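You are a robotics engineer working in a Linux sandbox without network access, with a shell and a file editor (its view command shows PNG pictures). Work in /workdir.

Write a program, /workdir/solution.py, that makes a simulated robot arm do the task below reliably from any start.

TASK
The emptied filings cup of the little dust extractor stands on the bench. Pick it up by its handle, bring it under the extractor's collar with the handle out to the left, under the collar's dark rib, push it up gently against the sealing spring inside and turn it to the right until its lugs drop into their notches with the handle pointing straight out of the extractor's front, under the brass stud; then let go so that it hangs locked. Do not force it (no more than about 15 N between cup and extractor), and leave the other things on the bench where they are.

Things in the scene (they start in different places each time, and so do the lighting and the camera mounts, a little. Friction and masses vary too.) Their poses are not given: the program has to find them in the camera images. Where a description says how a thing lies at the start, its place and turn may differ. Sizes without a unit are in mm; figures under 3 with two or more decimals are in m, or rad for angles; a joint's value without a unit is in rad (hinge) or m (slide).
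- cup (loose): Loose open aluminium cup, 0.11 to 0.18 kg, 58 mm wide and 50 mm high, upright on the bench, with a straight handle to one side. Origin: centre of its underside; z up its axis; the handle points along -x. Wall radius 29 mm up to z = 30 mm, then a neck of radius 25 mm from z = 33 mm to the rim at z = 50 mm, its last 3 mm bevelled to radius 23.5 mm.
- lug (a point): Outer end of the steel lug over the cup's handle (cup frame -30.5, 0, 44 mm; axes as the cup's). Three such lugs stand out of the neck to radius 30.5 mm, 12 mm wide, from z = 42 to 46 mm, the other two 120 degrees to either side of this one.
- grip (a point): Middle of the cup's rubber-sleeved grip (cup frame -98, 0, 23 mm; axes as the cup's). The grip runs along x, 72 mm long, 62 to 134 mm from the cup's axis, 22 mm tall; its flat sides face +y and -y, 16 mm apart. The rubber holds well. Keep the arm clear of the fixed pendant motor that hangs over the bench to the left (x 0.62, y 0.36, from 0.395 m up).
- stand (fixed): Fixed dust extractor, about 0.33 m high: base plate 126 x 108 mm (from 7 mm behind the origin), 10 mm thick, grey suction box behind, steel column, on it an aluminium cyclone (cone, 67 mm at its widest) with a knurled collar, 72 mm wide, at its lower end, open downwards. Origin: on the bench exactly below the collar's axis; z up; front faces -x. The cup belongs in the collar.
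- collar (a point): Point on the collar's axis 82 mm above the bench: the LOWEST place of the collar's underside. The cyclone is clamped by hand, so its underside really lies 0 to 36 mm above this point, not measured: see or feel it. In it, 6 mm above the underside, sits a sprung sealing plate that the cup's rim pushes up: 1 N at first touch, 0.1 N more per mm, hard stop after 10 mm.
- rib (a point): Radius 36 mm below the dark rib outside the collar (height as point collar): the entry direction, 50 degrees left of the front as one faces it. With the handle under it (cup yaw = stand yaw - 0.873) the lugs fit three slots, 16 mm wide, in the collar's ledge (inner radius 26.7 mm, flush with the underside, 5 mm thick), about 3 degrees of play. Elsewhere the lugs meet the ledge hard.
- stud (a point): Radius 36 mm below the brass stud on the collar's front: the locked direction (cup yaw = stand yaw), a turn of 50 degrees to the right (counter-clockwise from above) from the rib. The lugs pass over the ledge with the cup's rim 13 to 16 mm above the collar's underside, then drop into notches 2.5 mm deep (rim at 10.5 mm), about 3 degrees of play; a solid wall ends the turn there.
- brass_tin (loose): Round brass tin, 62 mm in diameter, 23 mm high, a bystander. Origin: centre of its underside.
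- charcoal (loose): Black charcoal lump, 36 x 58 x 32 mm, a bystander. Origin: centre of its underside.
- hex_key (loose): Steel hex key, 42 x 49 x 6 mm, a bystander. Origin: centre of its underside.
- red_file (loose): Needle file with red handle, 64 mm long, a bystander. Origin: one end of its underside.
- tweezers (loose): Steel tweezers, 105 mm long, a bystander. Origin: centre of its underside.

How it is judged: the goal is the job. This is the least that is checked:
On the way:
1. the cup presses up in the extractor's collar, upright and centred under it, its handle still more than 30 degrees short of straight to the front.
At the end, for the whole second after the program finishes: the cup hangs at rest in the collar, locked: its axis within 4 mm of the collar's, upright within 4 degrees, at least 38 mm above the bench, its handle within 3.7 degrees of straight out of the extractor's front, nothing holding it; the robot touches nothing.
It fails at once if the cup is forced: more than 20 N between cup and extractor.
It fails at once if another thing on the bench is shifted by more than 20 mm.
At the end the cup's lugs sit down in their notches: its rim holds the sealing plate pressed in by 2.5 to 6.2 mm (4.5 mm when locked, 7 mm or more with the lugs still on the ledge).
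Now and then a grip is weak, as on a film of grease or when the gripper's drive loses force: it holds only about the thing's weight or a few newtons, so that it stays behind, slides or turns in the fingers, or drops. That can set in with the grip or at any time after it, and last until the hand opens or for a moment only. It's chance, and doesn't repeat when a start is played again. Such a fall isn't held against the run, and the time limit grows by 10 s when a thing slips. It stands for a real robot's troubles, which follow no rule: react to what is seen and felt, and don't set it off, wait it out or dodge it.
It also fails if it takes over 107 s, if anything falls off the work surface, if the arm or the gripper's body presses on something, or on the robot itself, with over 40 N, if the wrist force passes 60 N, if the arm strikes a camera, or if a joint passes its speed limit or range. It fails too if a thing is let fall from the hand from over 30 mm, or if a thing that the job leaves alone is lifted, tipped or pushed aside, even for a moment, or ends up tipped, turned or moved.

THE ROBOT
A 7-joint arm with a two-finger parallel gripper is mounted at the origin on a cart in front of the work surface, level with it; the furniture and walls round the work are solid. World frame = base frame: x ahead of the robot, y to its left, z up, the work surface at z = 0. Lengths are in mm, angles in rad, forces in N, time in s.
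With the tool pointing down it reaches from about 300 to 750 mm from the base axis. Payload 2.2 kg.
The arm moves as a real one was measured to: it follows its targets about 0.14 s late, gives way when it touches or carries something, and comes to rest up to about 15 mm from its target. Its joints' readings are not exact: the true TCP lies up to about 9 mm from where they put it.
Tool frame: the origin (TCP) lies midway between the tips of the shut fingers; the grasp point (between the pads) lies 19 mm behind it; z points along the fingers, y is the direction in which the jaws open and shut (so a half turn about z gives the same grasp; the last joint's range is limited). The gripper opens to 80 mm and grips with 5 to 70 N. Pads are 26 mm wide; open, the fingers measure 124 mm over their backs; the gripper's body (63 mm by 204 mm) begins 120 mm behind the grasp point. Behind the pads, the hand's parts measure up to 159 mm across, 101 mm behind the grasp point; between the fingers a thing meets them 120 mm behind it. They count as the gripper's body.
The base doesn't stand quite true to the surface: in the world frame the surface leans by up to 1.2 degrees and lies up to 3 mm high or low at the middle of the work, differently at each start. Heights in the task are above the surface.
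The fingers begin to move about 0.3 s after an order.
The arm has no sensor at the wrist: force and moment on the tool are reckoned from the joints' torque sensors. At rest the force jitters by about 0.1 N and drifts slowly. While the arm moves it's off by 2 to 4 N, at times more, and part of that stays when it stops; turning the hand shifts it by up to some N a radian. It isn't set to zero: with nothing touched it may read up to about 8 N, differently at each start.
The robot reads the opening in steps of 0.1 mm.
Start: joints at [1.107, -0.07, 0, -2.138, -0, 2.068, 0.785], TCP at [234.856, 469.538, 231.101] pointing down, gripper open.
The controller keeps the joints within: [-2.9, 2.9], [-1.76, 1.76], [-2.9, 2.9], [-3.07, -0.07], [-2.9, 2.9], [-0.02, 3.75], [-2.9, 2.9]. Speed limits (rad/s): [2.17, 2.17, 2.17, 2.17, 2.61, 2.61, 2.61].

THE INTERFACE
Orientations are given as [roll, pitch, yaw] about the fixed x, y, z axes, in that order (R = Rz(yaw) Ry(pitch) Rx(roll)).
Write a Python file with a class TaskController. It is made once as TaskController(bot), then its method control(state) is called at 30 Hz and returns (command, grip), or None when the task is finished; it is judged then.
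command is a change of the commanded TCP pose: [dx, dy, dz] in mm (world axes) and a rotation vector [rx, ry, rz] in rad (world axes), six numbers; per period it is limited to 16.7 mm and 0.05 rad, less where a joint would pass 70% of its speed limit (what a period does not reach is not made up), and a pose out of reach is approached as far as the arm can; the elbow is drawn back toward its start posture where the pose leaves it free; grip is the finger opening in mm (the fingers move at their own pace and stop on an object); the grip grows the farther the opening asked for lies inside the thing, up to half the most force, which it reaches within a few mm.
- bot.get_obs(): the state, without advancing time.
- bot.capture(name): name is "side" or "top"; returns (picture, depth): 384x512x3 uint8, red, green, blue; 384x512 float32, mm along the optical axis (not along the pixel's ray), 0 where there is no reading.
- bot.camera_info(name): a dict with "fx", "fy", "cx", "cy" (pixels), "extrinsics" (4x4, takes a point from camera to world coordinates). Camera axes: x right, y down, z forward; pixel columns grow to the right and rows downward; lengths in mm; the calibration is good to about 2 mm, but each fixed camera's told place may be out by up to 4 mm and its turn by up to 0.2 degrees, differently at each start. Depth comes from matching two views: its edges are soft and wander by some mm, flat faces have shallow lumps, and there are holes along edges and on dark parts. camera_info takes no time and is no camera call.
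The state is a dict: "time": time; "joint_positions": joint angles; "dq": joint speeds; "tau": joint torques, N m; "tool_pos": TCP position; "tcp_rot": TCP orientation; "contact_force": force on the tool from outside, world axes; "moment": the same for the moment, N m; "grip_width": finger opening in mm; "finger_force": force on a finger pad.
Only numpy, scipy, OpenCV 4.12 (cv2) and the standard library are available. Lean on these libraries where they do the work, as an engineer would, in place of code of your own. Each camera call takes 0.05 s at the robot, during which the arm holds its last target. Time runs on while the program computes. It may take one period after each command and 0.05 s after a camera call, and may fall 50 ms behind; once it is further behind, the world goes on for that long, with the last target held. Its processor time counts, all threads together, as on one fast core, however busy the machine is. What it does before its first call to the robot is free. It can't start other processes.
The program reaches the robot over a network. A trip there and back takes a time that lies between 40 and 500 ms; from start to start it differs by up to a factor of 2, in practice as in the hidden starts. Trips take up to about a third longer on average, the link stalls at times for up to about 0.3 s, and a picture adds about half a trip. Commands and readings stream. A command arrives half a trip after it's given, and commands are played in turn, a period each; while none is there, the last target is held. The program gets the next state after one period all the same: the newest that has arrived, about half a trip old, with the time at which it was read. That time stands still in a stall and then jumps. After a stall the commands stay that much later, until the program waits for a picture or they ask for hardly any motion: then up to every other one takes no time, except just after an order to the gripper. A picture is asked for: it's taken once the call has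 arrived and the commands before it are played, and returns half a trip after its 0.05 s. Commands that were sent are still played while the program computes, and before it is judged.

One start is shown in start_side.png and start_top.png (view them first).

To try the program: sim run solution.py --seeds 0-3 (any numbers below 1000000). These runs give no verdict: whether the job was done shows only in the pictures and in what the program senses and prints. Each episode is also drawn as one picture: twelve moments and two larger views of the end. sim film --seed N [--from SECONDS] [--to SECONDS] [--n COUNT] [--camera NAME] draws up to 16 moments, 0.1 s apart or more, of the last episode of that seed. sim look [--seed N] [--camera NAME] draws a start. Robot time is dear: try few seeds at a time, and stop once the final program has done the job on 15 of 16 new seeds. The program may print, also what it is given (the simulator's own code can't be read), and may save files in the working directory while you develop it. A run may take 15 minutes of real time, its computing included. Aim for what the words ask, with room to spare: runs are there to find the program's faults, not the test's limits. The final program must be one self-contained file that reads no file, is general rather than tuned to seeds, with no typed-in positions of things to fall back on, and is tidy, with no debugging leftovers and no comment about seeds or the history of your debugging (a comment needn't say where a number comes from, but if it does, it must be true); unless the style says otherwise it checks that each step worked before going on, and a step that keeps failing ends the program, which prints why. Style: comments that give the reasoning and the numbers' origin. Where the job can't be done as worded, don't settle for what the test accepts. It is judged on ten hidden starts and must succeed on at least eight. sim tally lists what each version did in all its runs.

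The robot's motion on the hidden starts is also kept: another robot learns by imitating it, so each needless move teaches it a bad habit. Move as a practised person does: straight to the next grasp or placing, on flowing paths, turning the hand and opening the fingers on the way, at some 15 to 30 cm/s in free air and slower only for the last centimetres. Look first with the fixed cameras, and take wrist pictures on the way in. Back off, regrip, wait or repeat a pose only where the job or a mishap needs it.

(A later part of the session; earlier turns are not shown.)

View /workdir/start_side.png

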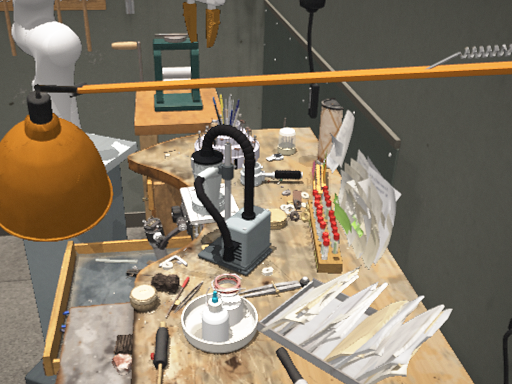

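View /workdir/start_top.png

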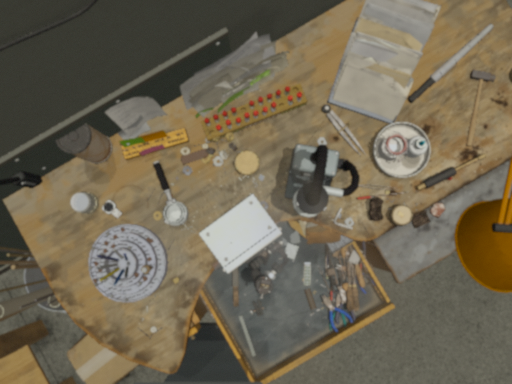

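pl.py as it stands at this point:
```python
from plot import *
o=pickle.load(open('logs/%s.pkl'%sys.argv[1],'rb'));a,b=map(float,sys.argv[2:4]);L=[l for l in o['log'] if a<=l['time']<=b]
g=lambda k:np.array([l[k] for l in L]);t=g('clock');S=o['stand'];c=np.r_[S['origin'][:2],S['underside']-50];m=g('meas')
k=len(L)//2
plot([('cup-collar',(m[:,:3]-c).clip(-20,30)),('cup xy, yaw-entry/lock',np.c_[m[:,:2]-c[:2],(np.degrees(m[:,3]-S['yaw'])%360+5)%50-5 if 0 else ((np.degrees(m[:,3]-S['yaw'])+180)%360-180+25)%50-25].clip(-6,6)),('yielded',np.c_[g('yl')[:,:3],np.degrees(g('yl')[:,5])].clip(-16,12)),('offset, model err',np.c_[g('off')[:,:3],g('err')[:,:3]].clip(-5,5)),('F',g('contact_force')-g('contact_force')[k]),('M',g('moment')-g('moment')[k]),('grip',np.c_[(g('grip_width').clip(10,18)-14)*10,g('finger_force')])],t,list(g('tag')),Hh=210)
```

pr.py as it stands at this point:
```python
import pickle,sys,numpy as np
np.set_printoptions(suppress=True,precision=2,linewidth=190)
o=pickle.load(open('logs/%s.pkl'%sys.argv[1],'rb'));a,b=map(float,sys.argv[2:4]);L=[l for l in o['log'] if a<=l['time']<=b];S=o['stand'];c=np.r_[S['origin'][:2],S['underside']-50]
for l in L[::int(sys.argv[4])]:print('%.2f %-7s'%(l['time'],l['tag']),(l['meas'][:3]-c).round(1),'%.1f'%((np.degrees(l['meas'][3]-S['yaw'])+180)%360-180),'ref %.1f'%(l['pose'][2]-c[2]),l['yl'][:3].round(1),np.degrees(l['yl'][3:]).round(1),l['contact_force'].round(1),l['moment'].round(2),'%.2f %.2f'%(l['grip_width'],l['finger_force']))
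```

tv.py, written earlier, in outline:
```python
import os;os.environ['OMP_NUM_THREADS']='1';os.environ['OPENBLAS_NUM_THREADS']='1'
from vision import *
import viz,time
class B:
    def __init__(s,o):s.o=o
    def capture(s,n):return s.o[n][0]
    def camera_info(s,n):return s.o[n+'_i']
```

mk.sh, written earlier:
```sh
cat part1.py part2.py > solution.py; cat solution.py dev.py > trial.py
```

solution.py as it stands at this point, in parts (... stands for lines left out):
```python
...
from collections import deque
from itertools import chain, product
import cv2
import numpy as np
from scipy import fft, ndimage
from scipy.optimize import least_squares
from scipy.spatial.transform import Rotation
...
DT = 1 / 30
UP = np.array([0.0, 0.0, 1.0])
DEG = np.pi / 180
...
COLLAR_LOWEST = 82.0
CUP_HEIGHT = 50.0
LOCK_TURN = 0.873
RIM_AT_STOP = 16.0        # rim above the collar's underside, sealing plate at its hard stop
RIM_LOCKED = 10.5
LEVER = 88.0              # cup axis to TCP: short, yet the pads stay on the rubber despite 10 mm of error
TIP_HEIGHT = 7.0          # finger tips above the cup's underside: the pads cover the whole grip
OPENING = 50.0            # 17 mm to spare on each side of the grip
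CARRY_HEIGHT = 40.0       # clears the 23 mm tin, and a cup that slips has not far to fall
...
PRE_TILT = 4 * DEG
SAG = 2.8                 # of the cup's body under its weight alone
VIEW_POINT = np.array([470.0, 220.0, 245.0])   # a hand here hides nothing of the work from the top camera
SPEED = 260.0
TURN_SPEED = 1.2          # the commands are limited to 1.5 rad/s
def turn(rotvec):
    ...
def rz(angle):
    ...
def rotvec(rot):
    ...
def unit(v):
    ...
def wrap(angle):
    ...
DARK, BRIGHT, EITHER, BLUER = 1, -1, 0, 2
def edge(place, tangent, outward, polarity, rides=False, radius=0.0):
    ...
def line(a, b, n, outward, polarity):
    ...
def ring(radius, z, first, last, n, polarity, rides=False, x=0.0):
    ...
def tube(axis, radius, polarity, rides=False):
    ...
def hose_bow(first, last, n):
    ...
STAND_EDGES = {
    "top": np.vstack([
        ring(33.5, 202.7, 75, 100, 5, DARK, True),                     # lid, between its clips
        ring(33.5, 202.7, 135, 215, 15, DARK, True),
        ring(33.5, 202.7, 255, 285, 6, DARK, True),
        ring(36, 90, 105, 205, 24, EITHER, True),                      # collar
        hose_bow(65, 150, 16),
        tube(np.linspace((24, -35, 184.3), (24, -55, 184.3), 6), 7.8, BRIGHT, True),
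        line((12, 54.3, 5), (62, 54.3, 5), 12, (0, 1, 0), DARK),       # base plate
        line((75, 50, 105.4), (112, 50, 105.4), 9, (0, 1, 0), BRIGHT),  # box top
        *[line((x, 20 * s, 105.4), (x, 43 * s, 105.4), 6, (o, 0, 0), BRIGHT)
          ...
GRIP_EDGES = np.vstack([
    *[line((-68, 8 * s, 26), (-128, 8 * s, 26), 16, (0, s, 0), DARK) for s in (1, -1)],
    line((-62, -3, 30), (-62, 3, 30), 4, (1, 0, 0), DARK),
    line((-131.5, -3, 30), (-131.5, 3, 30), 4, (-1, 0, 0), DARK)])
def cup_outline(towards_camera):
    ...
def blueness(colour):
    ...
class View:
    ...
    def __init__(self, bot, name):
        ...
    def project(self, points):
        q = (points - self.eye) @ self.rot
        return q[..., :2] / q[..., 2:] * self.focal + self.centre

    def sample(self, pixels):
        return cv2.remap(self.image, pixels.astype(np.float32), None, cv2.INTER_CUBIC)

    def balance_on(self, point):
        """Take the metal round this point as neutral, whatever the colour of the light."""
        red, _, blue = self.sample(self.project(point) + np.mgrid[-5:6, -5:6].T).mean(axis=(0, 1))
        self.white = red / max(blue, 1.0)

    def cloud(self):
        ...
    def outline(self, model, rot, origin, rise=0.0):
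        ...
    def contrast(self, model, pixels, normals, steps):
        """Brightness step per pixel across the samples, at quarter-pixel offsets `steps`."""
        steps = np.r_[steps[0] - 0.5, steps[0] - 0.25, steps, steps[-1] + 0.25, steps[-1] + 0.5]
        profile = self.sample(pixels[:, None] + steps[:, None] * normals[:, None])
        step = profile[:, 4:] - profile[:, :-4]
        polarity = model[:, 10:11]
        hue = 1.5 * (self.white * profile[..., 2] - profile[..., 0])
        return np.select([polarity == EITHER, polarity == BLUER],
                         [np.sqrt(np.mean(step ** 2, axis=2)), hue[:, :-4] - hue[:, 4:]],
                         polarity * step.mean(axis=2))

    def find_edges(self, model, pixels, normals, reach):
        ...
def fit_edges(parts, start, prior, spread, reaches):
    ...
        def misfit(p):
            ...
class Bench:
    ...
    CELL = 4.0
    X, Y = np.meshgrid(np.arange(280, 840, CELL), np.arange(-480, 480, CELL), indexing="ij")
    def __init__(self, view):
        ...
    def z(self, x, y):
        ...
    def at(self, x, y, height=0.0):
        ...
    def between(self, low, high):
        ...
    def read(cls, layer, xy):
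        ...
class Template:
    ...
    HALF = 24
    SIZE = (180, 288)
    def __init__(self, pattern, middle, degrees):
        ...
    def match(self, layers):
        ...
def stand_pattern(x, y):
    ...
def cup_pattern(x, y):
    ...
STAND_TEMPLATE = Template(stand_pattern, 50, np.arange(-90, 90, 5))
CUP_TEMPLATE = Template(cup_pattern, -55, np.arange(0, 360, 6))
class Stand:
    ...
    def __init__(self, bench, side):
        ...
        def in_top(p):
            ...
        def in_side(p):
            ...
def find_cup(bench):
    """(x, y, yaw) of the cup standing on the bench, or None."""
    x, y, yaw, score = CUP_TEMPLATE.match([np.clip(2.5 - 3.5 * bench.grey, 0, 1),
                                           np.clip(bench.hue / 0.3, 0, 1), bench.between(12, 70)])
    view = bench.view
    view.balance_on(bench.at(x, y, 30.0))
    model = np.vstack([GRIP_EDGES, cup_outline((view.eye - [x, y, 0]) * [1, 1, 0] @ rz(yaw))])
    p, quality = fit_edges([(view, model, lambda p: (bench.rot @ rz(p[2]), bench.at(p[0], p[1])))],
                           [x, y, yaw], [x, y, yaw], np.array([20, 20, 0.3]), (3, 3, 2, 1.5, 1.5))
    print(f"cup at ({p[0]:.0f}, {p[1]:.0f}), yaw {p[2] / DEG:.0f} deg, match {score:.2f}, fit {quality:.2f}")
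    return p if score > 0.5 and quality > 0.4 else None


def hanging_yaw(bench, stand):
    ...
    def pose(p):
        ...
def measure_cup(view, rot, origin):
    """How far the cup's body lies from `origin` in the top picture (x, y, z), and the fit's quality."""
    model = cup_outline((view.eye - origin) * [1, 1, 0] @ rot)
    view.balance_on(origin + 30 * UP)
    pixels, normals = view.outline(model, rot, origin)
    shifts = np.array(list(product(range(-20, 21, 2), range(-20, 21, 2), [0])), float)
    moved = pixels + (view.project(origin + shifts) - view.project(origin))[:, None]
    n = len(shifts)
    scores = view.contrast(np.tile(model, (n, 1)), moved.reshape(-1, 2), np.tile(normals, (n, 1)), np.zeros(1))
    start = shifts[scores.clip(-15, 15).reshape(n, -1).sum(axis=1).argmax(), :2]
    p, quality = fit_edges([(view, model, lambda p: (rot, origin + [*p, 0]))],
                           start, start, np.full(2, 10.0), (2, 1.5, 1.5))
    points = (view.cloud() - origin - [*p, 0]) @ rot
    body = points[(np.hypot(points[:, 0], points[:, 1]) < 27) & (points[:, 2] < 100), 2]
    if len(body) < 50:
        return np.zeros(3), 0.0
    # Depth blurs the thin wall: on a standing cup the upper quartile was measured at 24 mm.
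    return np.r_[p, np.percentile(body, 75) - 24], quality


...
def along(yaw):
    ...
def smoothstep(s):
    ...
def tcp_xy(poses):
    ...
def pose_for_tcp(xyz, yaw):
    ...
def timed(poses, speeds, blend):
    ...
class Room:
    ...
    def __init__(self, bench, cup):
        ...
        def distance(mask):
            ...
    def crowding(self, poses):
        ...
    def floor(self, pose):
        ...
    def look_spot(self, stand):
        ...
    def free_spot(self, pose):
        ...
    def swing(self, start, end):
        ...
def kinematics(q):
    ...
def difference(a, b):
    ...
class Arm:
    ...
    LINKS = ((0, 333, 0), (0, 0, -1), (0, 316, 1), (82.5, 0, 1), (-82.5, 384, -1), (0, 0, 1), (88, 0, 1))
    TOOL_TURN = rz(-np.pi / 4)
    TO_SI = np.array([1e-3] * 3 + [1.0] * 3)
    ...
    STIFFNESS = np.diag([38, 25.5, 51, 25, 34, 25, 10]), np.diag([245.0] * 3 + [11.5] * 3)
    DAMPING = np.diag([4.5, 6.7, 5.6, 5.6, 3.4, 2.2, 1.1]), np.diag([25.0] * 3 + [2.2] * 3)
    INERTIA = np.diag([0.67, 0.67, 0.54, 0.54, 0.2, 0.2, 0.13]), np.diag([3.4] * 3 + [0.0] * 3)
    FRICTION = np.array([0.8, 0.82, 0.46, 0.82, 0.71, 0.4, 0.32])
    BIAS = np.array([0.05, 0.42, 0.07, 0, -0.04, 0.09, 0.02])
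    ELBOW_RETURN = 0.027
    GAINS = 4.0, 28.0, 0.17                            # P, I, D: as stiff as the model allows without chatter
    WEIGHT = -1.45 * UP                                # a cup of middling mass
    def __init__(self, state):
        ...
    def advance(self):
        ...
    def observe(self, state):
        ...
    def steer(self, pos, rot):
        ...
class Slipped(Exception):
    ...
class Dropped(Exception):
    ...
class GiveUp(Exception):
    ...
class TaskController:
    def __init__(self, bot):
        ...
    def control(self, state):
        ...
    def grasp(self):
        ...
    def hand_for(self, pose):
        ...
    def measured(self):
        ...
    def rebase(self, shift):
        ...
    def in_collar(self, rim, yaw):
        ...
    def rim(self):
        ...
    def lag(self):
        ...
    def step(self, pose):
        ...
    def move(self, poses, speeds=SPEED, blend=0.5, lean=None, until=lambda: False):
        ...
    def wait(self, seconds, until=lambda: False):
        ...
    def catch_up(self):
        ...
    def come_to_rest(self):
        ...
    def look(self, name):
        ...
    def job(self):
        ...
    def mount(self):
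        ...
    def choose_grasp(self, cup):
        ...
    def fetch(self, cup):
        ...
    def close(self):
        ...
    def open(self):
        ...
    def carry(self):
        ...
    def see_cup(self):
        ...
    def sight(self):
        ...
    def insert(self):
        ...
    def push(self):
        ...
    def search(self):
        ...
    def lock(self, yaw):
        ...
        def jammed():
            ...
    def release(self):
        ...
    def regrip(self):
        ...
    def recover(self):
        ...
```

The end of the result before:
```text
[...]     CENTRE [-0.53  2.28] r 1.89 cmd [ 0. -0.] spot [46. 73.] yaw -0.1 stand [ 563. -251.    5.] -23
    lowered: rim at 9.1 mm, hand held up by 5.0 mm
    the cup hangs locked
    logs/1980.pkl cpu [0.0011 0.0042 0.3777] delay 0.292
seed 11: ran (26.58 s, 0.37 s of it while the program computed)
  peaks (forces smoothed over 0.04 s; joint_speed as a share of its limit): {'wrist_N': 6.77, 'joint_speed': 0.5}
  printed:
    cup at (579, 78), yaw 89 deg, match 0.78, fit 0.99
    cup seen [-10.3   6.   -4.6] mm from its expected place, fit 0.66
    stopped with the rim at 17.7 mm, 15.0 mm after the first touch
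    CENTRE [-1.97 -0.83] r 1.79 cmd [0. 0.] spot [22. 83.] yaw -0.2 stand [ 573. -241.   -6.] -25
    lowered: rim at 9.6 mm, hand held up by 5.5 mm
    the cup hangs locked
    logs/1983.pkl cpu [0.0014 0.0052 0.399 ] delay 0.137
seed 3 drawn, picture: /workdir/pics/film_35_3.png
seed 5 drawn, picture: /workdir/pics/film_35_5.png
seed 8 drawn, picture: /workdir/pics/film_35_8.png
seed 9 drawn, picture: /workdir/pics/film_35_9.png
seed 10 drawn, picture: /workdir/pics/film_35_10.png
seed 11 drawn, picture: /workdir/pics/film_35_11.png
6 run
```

```bash
cd /workdir; python3 pl.py 1949 19 37; python3 pr.py 1949 4.6 7 3; cat > sp3.py <<'E'
import pickle,sys
from tv import over
from solution import *
T=[]
for f in sys.argv[1:]:
    o=pickle.load(open('logs/%s.pkl'%f,'rb'));S=o['stand'];V=[]
    for n,d,st,m in o['pics']:
        v=View.__new__(View);v.__dict__.update(d);V.append((v,m))
    b=Bench(V[0][0]);T.append(over(V[0][0],STAND_EDGES['top'],(S['rot'],S['origin'],S['underside']-82),40,5))
    for v,m in V[2:]:
        if v.name!='top' or m[2]>100:continue
        R=b.rot@rz(m[3]);og=b.at(*m[:3]);e,q=measure_cup(v,R,og)
        T.append(over(v,cup_outline((v.eye-og)*[1,1,0]@R),(R,og+e*[1,1,0]),25,8))
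while len(T)%5:T.append(T[0]*0)
cv2.imwrite('t.png',np.vstack([np.hstack(T[i:i+5]) for i in range(0,len(T),5)]))
E
python3 sp3.py 1949 1944 1947 1980 1983 1946
```

View /workdir/p.png

View /workdir/t.png

```text
4.62 close   [-19.4 366.2 -69.3] 84.8 ref -67.1 [ 0.4 -0.3 -1.4] [-0.8  0.5 -0.1] [ 0.  -0.6  1.8] [-0.11  0.11  0.04] 49.99 0.00
4.72 close   [-19.1 366.5 -69.3] 84.8 ref -67.1 [ 0.8  0.4 -1. ] [-0.5  0.3 -0.2] [0.6 0.1 2.5] [-0.12  0.12  0.02] 49.99 0.00
4.83 close   [-19.4 366.6 -69.7] 84.8 ref -67.1 [ 0.3  0.4 -0.8] [-0.4  0.3 -0.1] [0.8 0.6 1.6] [-0.09  0.05  0.  ] 49.99 0.00
4.92 close   [-20.2 366.5 -70.6] 84.9 ref -67.1 [-0.4  0.3 -1.2] [-0.5  0.4  0. ] [ 1.3 -0.2  2.4] [-0.14  0.14  0.09] 49.99 0.00
5.03 close   [-20.6 366.5 -71.2] 85.0 ref -67.1 [-0.6  0.5 -2.1] [-0.6  0.4  0.1] [ 0.9 -0.3  2.8] [-0.16  0.17  0.08] 49.99 0.00
5.12 close   [-20.2 366.4 -71.4] 85.0 ref -67.1 [ 0.2  0.6 -3.1] [-0.5  0.4 -0.1] [ 1.6 -0.3  2.8] [-0.16  0.16  0.12] 48.88 0.00
5.22 close   [-19.8 366.1 -71.3] 85.0 ref -67.1 [ 0.7  0.2 -3.6] [-0.4  0.3 -0.1] [ 1.7 -0.3  2.9] [-0.18  0.16  0.1 ] 40.70 0.00
5.31 close   [-20.1 365.7 -70.6] 85.1 ref -67.1 [ 0.6 -0.3 -2.9] [-0.3  0.2  0. ] [ 2.  -1.7  1.4] [-0.13  0.09  0.23] 32.62 0.00
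5.41 close   [-20.1 365.9 -69.8] 85.2 ref -67.1 [ 1.  -0.1 -2.1] [-0.3  0.1  0.2] [ 1.5 -1.8  2.2] [-0.14  0.01  0.18] 22.73 0.02
5.53 carry   [-19.8 365.9 -67.1] 85.1 ref -64.4 [ 1.1 -0.1 -2.2] [-0.3  0.1  0.1] [ 1.4 -0.7  1.8] [-0.17  0.07  0.1 ] 13.94 34.74
5.62 carry   [-19.8 365.9 -67.2] 85.1 ref -64.2 [ 0.8 -0.  -1.8] [-0.3  0.1  0.1] [ 1.4 -0.2  1.6] [-0.12  0.03  0.09] 13.94 34.74
5.70 regrip  [-19.6 365.9 -67.2] 85.0 ref -63.3 [ 0.7 -0.  -1.4] [-0.2  0.1  0. ] [ 1.8 -0.4  0.9] [-0.1  -0.07  0.08] 14.95 11.95
5.80 regrip  [-19.5 365.8 -67.2] 85.0 ref -63.5 [ 1.  -0.1 -1.1] [-0.2  0.   0. ] [ 1.8 -0.8  1.2] [-0.12 -0.02  0.11] 15.25 9.26
5.92 regrip  [-19.4 365.9 -67.1] 85.0 ref -64.3 [ 1.1 -0.1 -1.9] [-0.3  0.1  0.1] [ 1.6 -1.1  1.3] [-0.14 -0.03  0.11] 15.25 9.22
6.03 regrip  [-19.3 365.9 -66.9] 85.0 ref -65.6 [ 1.3  0.1 -3.3] [-0.4  0.1  0. ] [ 1.3 -1.4  0.5] [-0.24  0.06  0.11] 15.25 9.22
6.11 regrip  [-18.7 365.9 -65.5] 84.9 ref -66.7 [ 2.2  0.1 -2. ] [-0.2  0.  -0.1] [ 2.  -2.9  0.3] [-0.1   0.05  0.29] 15.25 9.22
6.22 regrip  [-17.8 366.3 -61.3] 84.9 ref -67.1 [3.9 0.5 2.5] [ 0.  -0.3 -0. ] [ 2.3 -1.9 -0.1] [ 0.04 -0.07  0.27] 15.25 9.22
6.31 open    [-18.1 366.6 -60.5] 85.0 ref -67.1 [4.2 1.  4.5] [ 0.  -0.3  0. ] [ 1.3 -0.6  1.1] [-0.23  0.07  0.08] 15.25 9.22
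6.42 open    [-19.2 366.6 -61.5] 85.0 ref -67.1 [3.3 1.1 5.2] [ 0.  -0.3 -0. ] [ 2.  -1.1  0.9] [-0.09 -0.04  0.12] 15.25 9.22
6.53 open    [-20.2 366.5 -62.9] 84.9 ref -67.1 [2.2 1.  4.2] [ 0.  -0.2 -0. ] [ 2.4 -1.7  0.4] [-0.08 -0.11  0.17] 15.25 9.22
6.61 open    [-20.5 366.3 -64.1] 84.9 ref -67.1 [1.7 0.8 3.1] [-0.  -0.2 -0.1] [ 1.7 -2.4 -0.1] [-0.09 -0.12  0.17] 15.25 9.22
6.72 open    [-20.4 366.2 -64.5] 84.9 ref -67.1 [1.7 0.7 2.8] [-0.  -0.2 -0.1] [ 1.8 -1.9  0.6] [-0.1  -0.07  0.16] 15.25 9.22
6.80 open    [-20.3 366.2 -64.5] 84.9 ref -67.1 [1.7 0.6 2.7] [-0.  -0.2 -0. ] [ 2.  -2.1  0.1] [-0.09 -0.09  0.18] 15.25 9.22
6.92 open    [-20.4 366.2 -64.7] 84.9 ref -67.1 [1.4 0.6 2.5] [-0.  -0.2 -0. ] [ 2.8 -1.9  0. ] [-0.07 -0.15  0.2 ] 15.25 9.22
```

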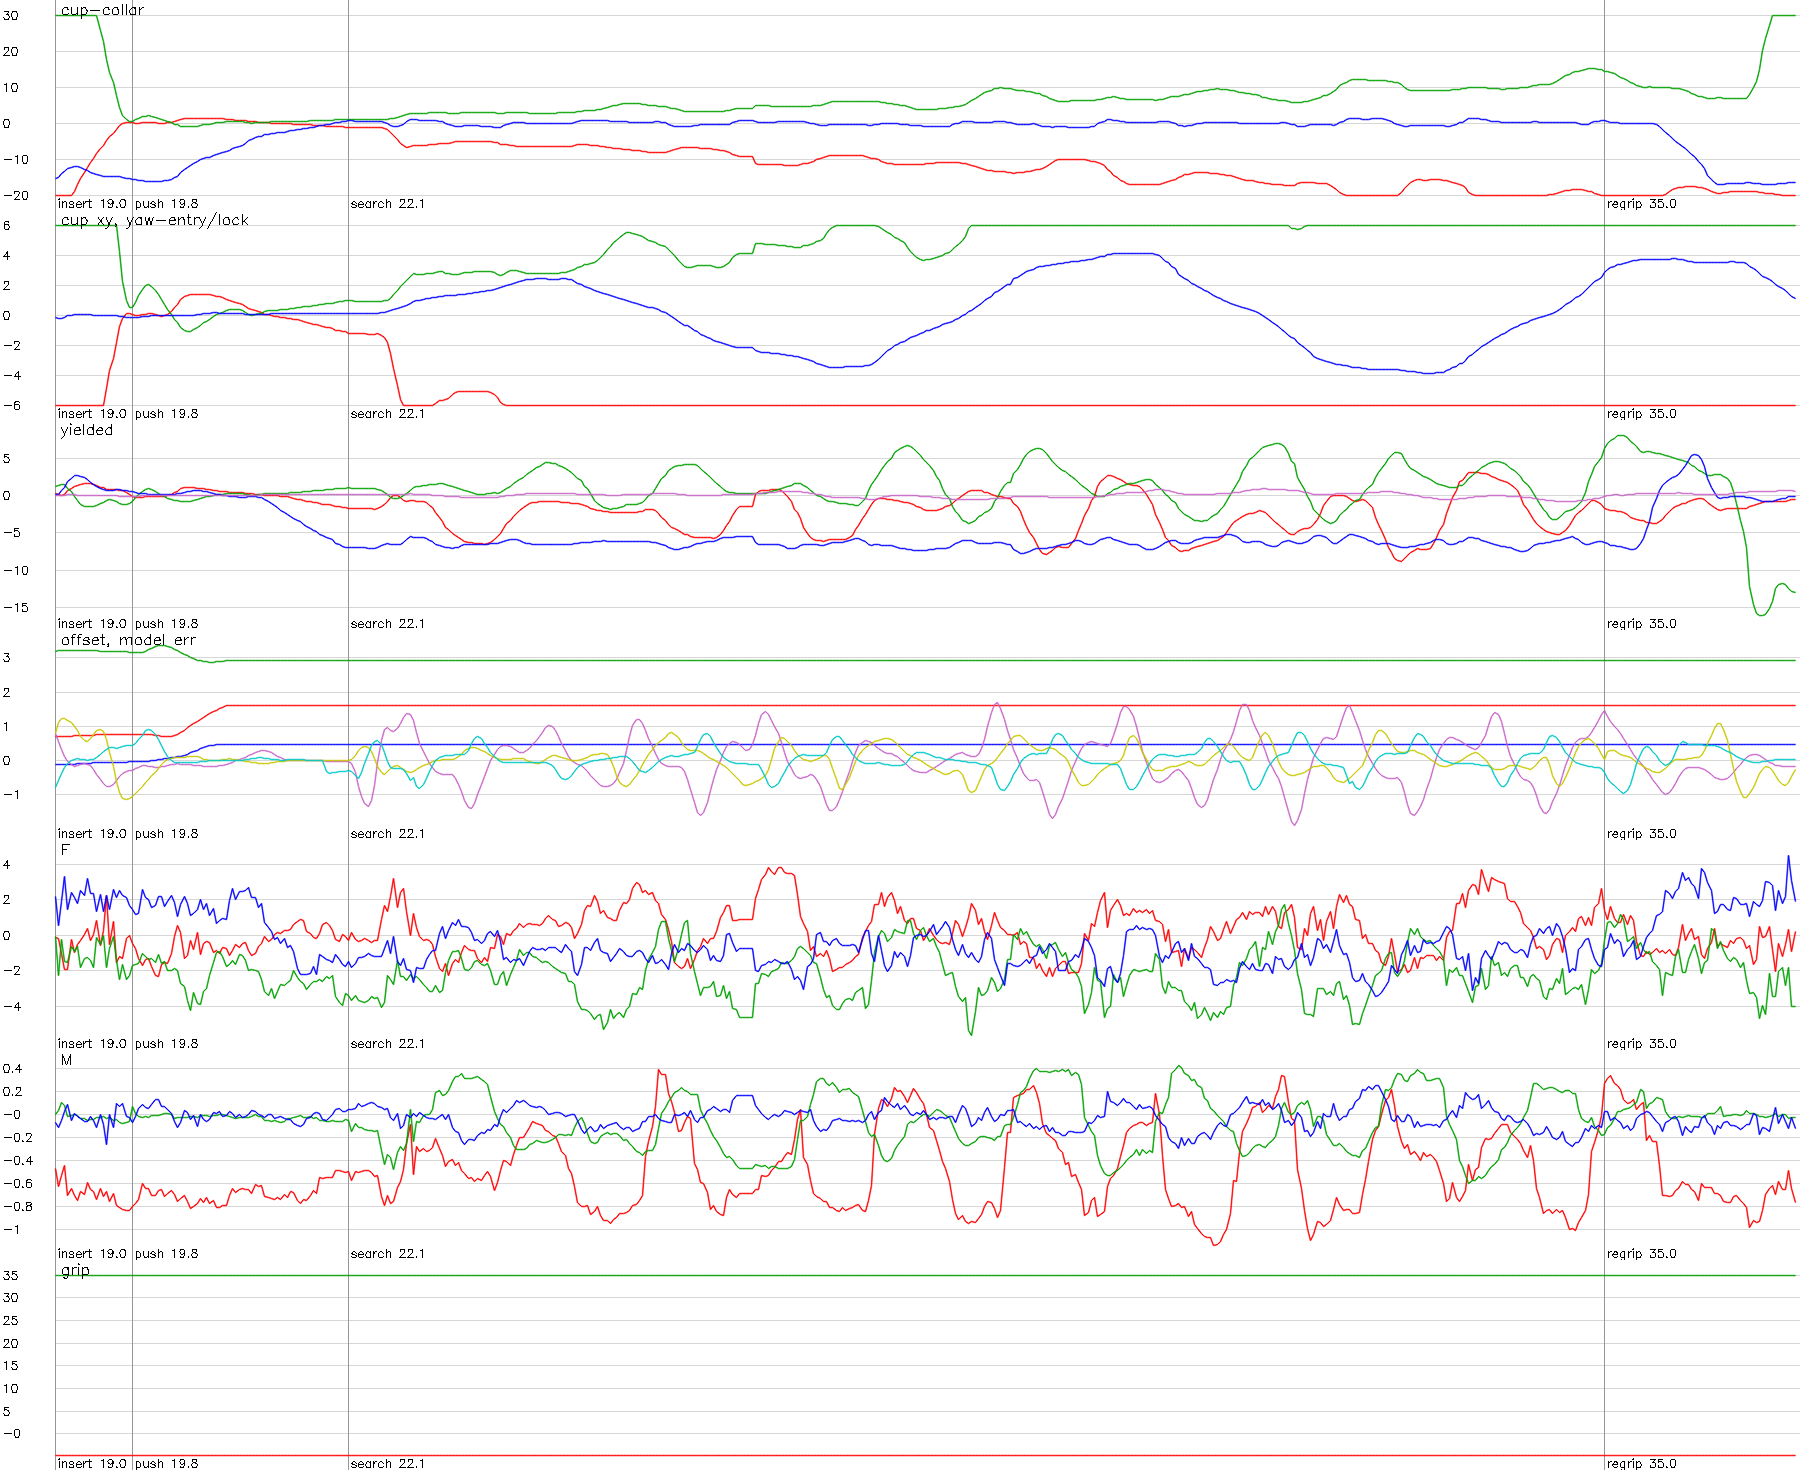

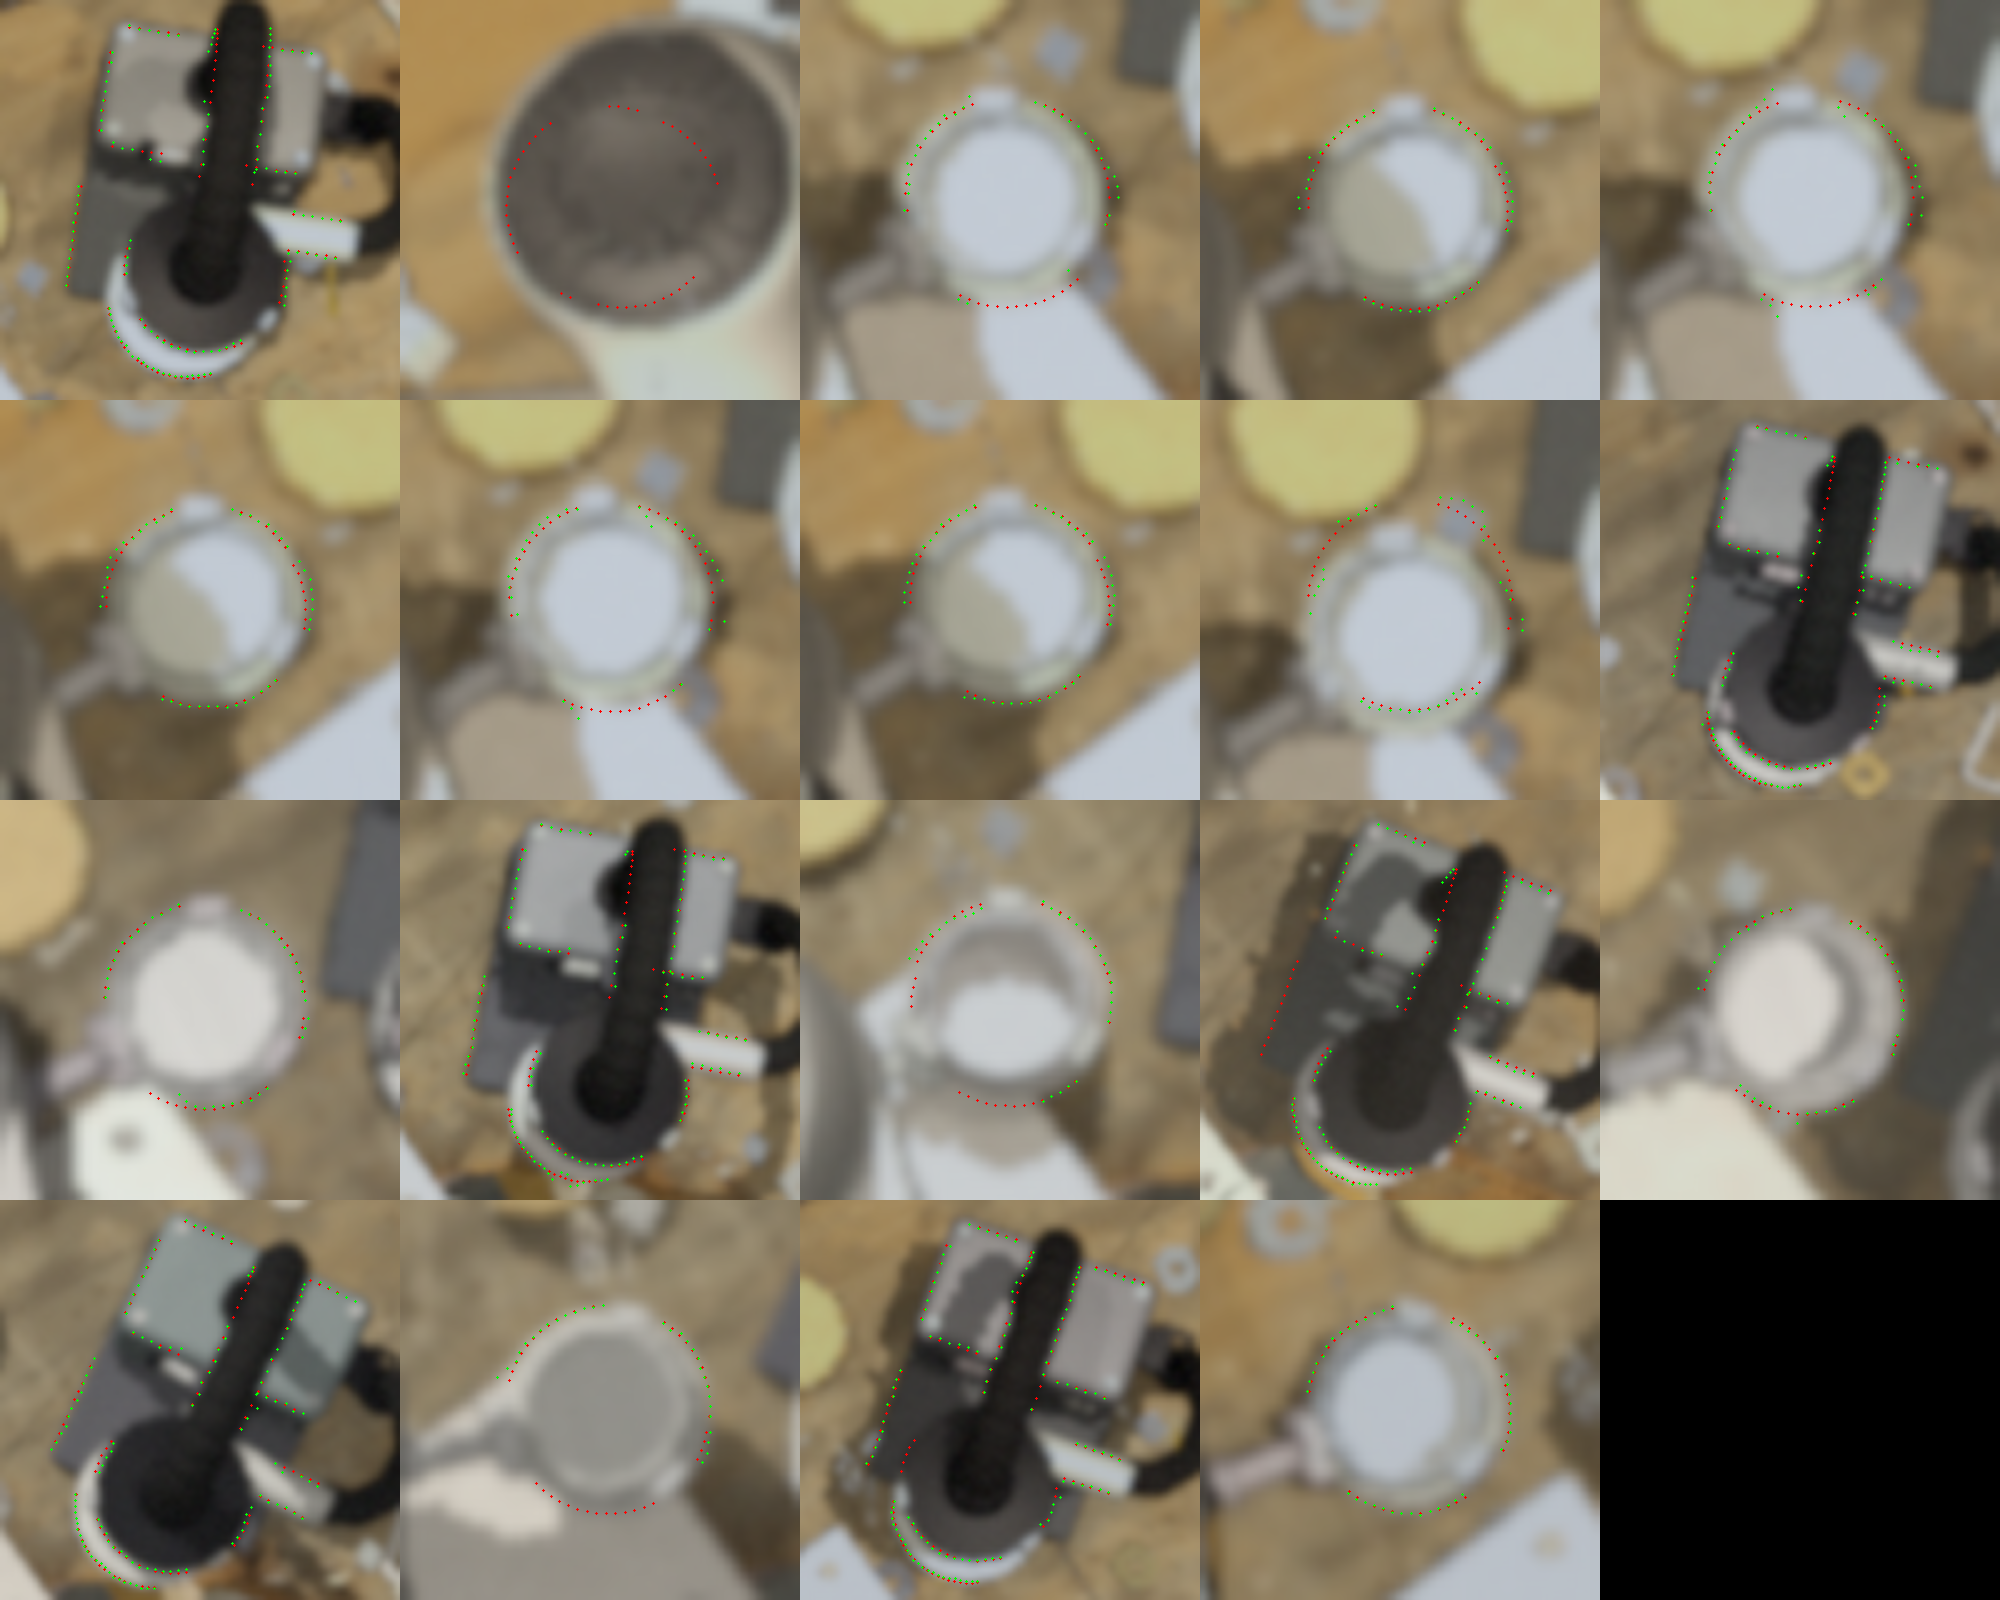

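```bash
cd /workdir; python3 - <<'E'
s=open('part1.py').read()
s=s.replace("        hue = 1.5 * (self.white * profile[..., 2] - profile[..., 0])\n","""        # Red in excess of the metal's own tint is linear in the share of wood in a pixel, so blur
        # does not shift that edge.
        hue = 2 * (self.white * profile[..., 2] - profile[..., 0]).clip(None, 0)
""")
a=s.index("    def balance_on");b=s.index("    def cloud")
s=s[:a]+'''    def balance_on(self, centre, radius):
        """Take the metal on this circle as neutral; the lamps differ in colour, so use its warmer side."""
        circle = centre + radius * np.c_[along(np.arange(36) * 10 * DEG), np.zeros(36)]
        colour = self.sample(self.project(circle)[None])[0]
        self.white = np.exp(-np.percentile(blueness(colour), 40))

'''+s[b:]
s=s.replace("view.balance_on(bench.at(x, y, 30.0))","view.balance_on(bench.at(x, y, 30.0), 22)")
a=s.index("    view.balance_on(origin + 30 * UP)");b=s.index("    points = (view.cloud() - origin")
s=s[:a]+'''    pixels, normals = view.outline(model, rot, origin)
    shifts = np.array(list(product(range(-20, 21, 2), range(-20, 21, 2), [0])), float)
    moved = pixels + (view.project(origin + shifts) - view.project(origin))[:, None]
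    view.balance_on(origin + 30 * UP, 10)
    view.white *= 1.2                                  # a third of the way to the wood's tint
    n = len(shifts)
    scores = view.contrast(np.tile(model, (n, 1)), moved.reshape(-1, 2), np.tile(normals, (n, 1)), np.zeros(1))
    p = shifts[scores.clip(-15, 15).reshape(n, -1).sum(axis=1).argmax(), :2]
    for reach in (2, 1.5):
        view.balance_on(origin + [*p, 30], 26)
        p, quality = fit_edges([(view, model, lambda p: (rot, origin + [*p, 0]))], p, p, np.full(2, 10.0), (reach, 1.5))
'''+s[b:]
open('part1.py','w').write(s)
E
sh mk.sh; python3 sp3.py 1949 1944 1947 1980 1983 1946; cat > ev.py <<'E'
import pickle,sys,re
from solution import *
np.set_printoptions(suppress=True,precision=2)
# old sight error, probed centre
G={1944:([-3.4,1.2],[-2.13,-1.22]),1946:([-4.9,10],[-.96,-.84]),1947:([-2.6,14.8],[-2.52,-.97]),1980:([2.1,3.4],[-.53,2.28]),1983:([-10.3,6],[-1.97,-.83]),1949:([-5.5,1.9],[0,0])}
for f,(e0,c) in G.items():
    o=pickle.load(open('logs/%s.pkl'%f,'rb'));V=[]
    for n,d,st,m in o['pics']:
        v=View.__new__(View);v.__dict__.update(d);V.append((v,m))
    b=Bench(V[0][0]);v,m=V[4 if f==1949 else 2];R=b.rot@rz(m[3]);og=b.at(*m[:3]);e,q=measure_cup(v,R,og)
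    mod=cup_outline((v.eye-og)*[1,1,0]@R);uv,n=v.outline(mod,R,og+e*[1,1,0]);a,w=v.find_edges(mod,uv,n,1.5);r=((a-uv)*n).sum(1)
    print(f,e,round(q,2),'centre now',np.array(c)+e[:2]-e0,'res',[round(float(np.median(r[k][w[k]>.3])),2) for k in(slice(0,16),slice(16,30),slice(30,44))])
E
python3 ev.py 2>/dev/null
```

View /workdir/t.png

```text
1944 [-3.33  1.23 -1.93] 0.91 centre now [-2.06 -1.19] res [-0.12, -0.05, -0.21]
1946 [-4.77 10.04 -3.75] 1.0 centre now [-0.83 -0.8 ] res [0.07, -0.1, -0.0]
1947 [-2.43 14.77 -1.09] 0.68 centre now [-2.35 -1.  ] res [-0.0, -0.07, -1.46]
1980 [ 2.07  3.34 -4.41] 0.95 centre now [-0.56  2.22] res [-0.08, 0.02, -0.07]
1983 [-10.28   5.94  -4.58] 0.7 centre now [-1.95 -0.89] res [0.07, 0.08, 0.39]
1949 [-4.99  2.75 -3.39] 0.75 centre now [0.51 0.85] res [0.09, 0.06, -0.42]
```

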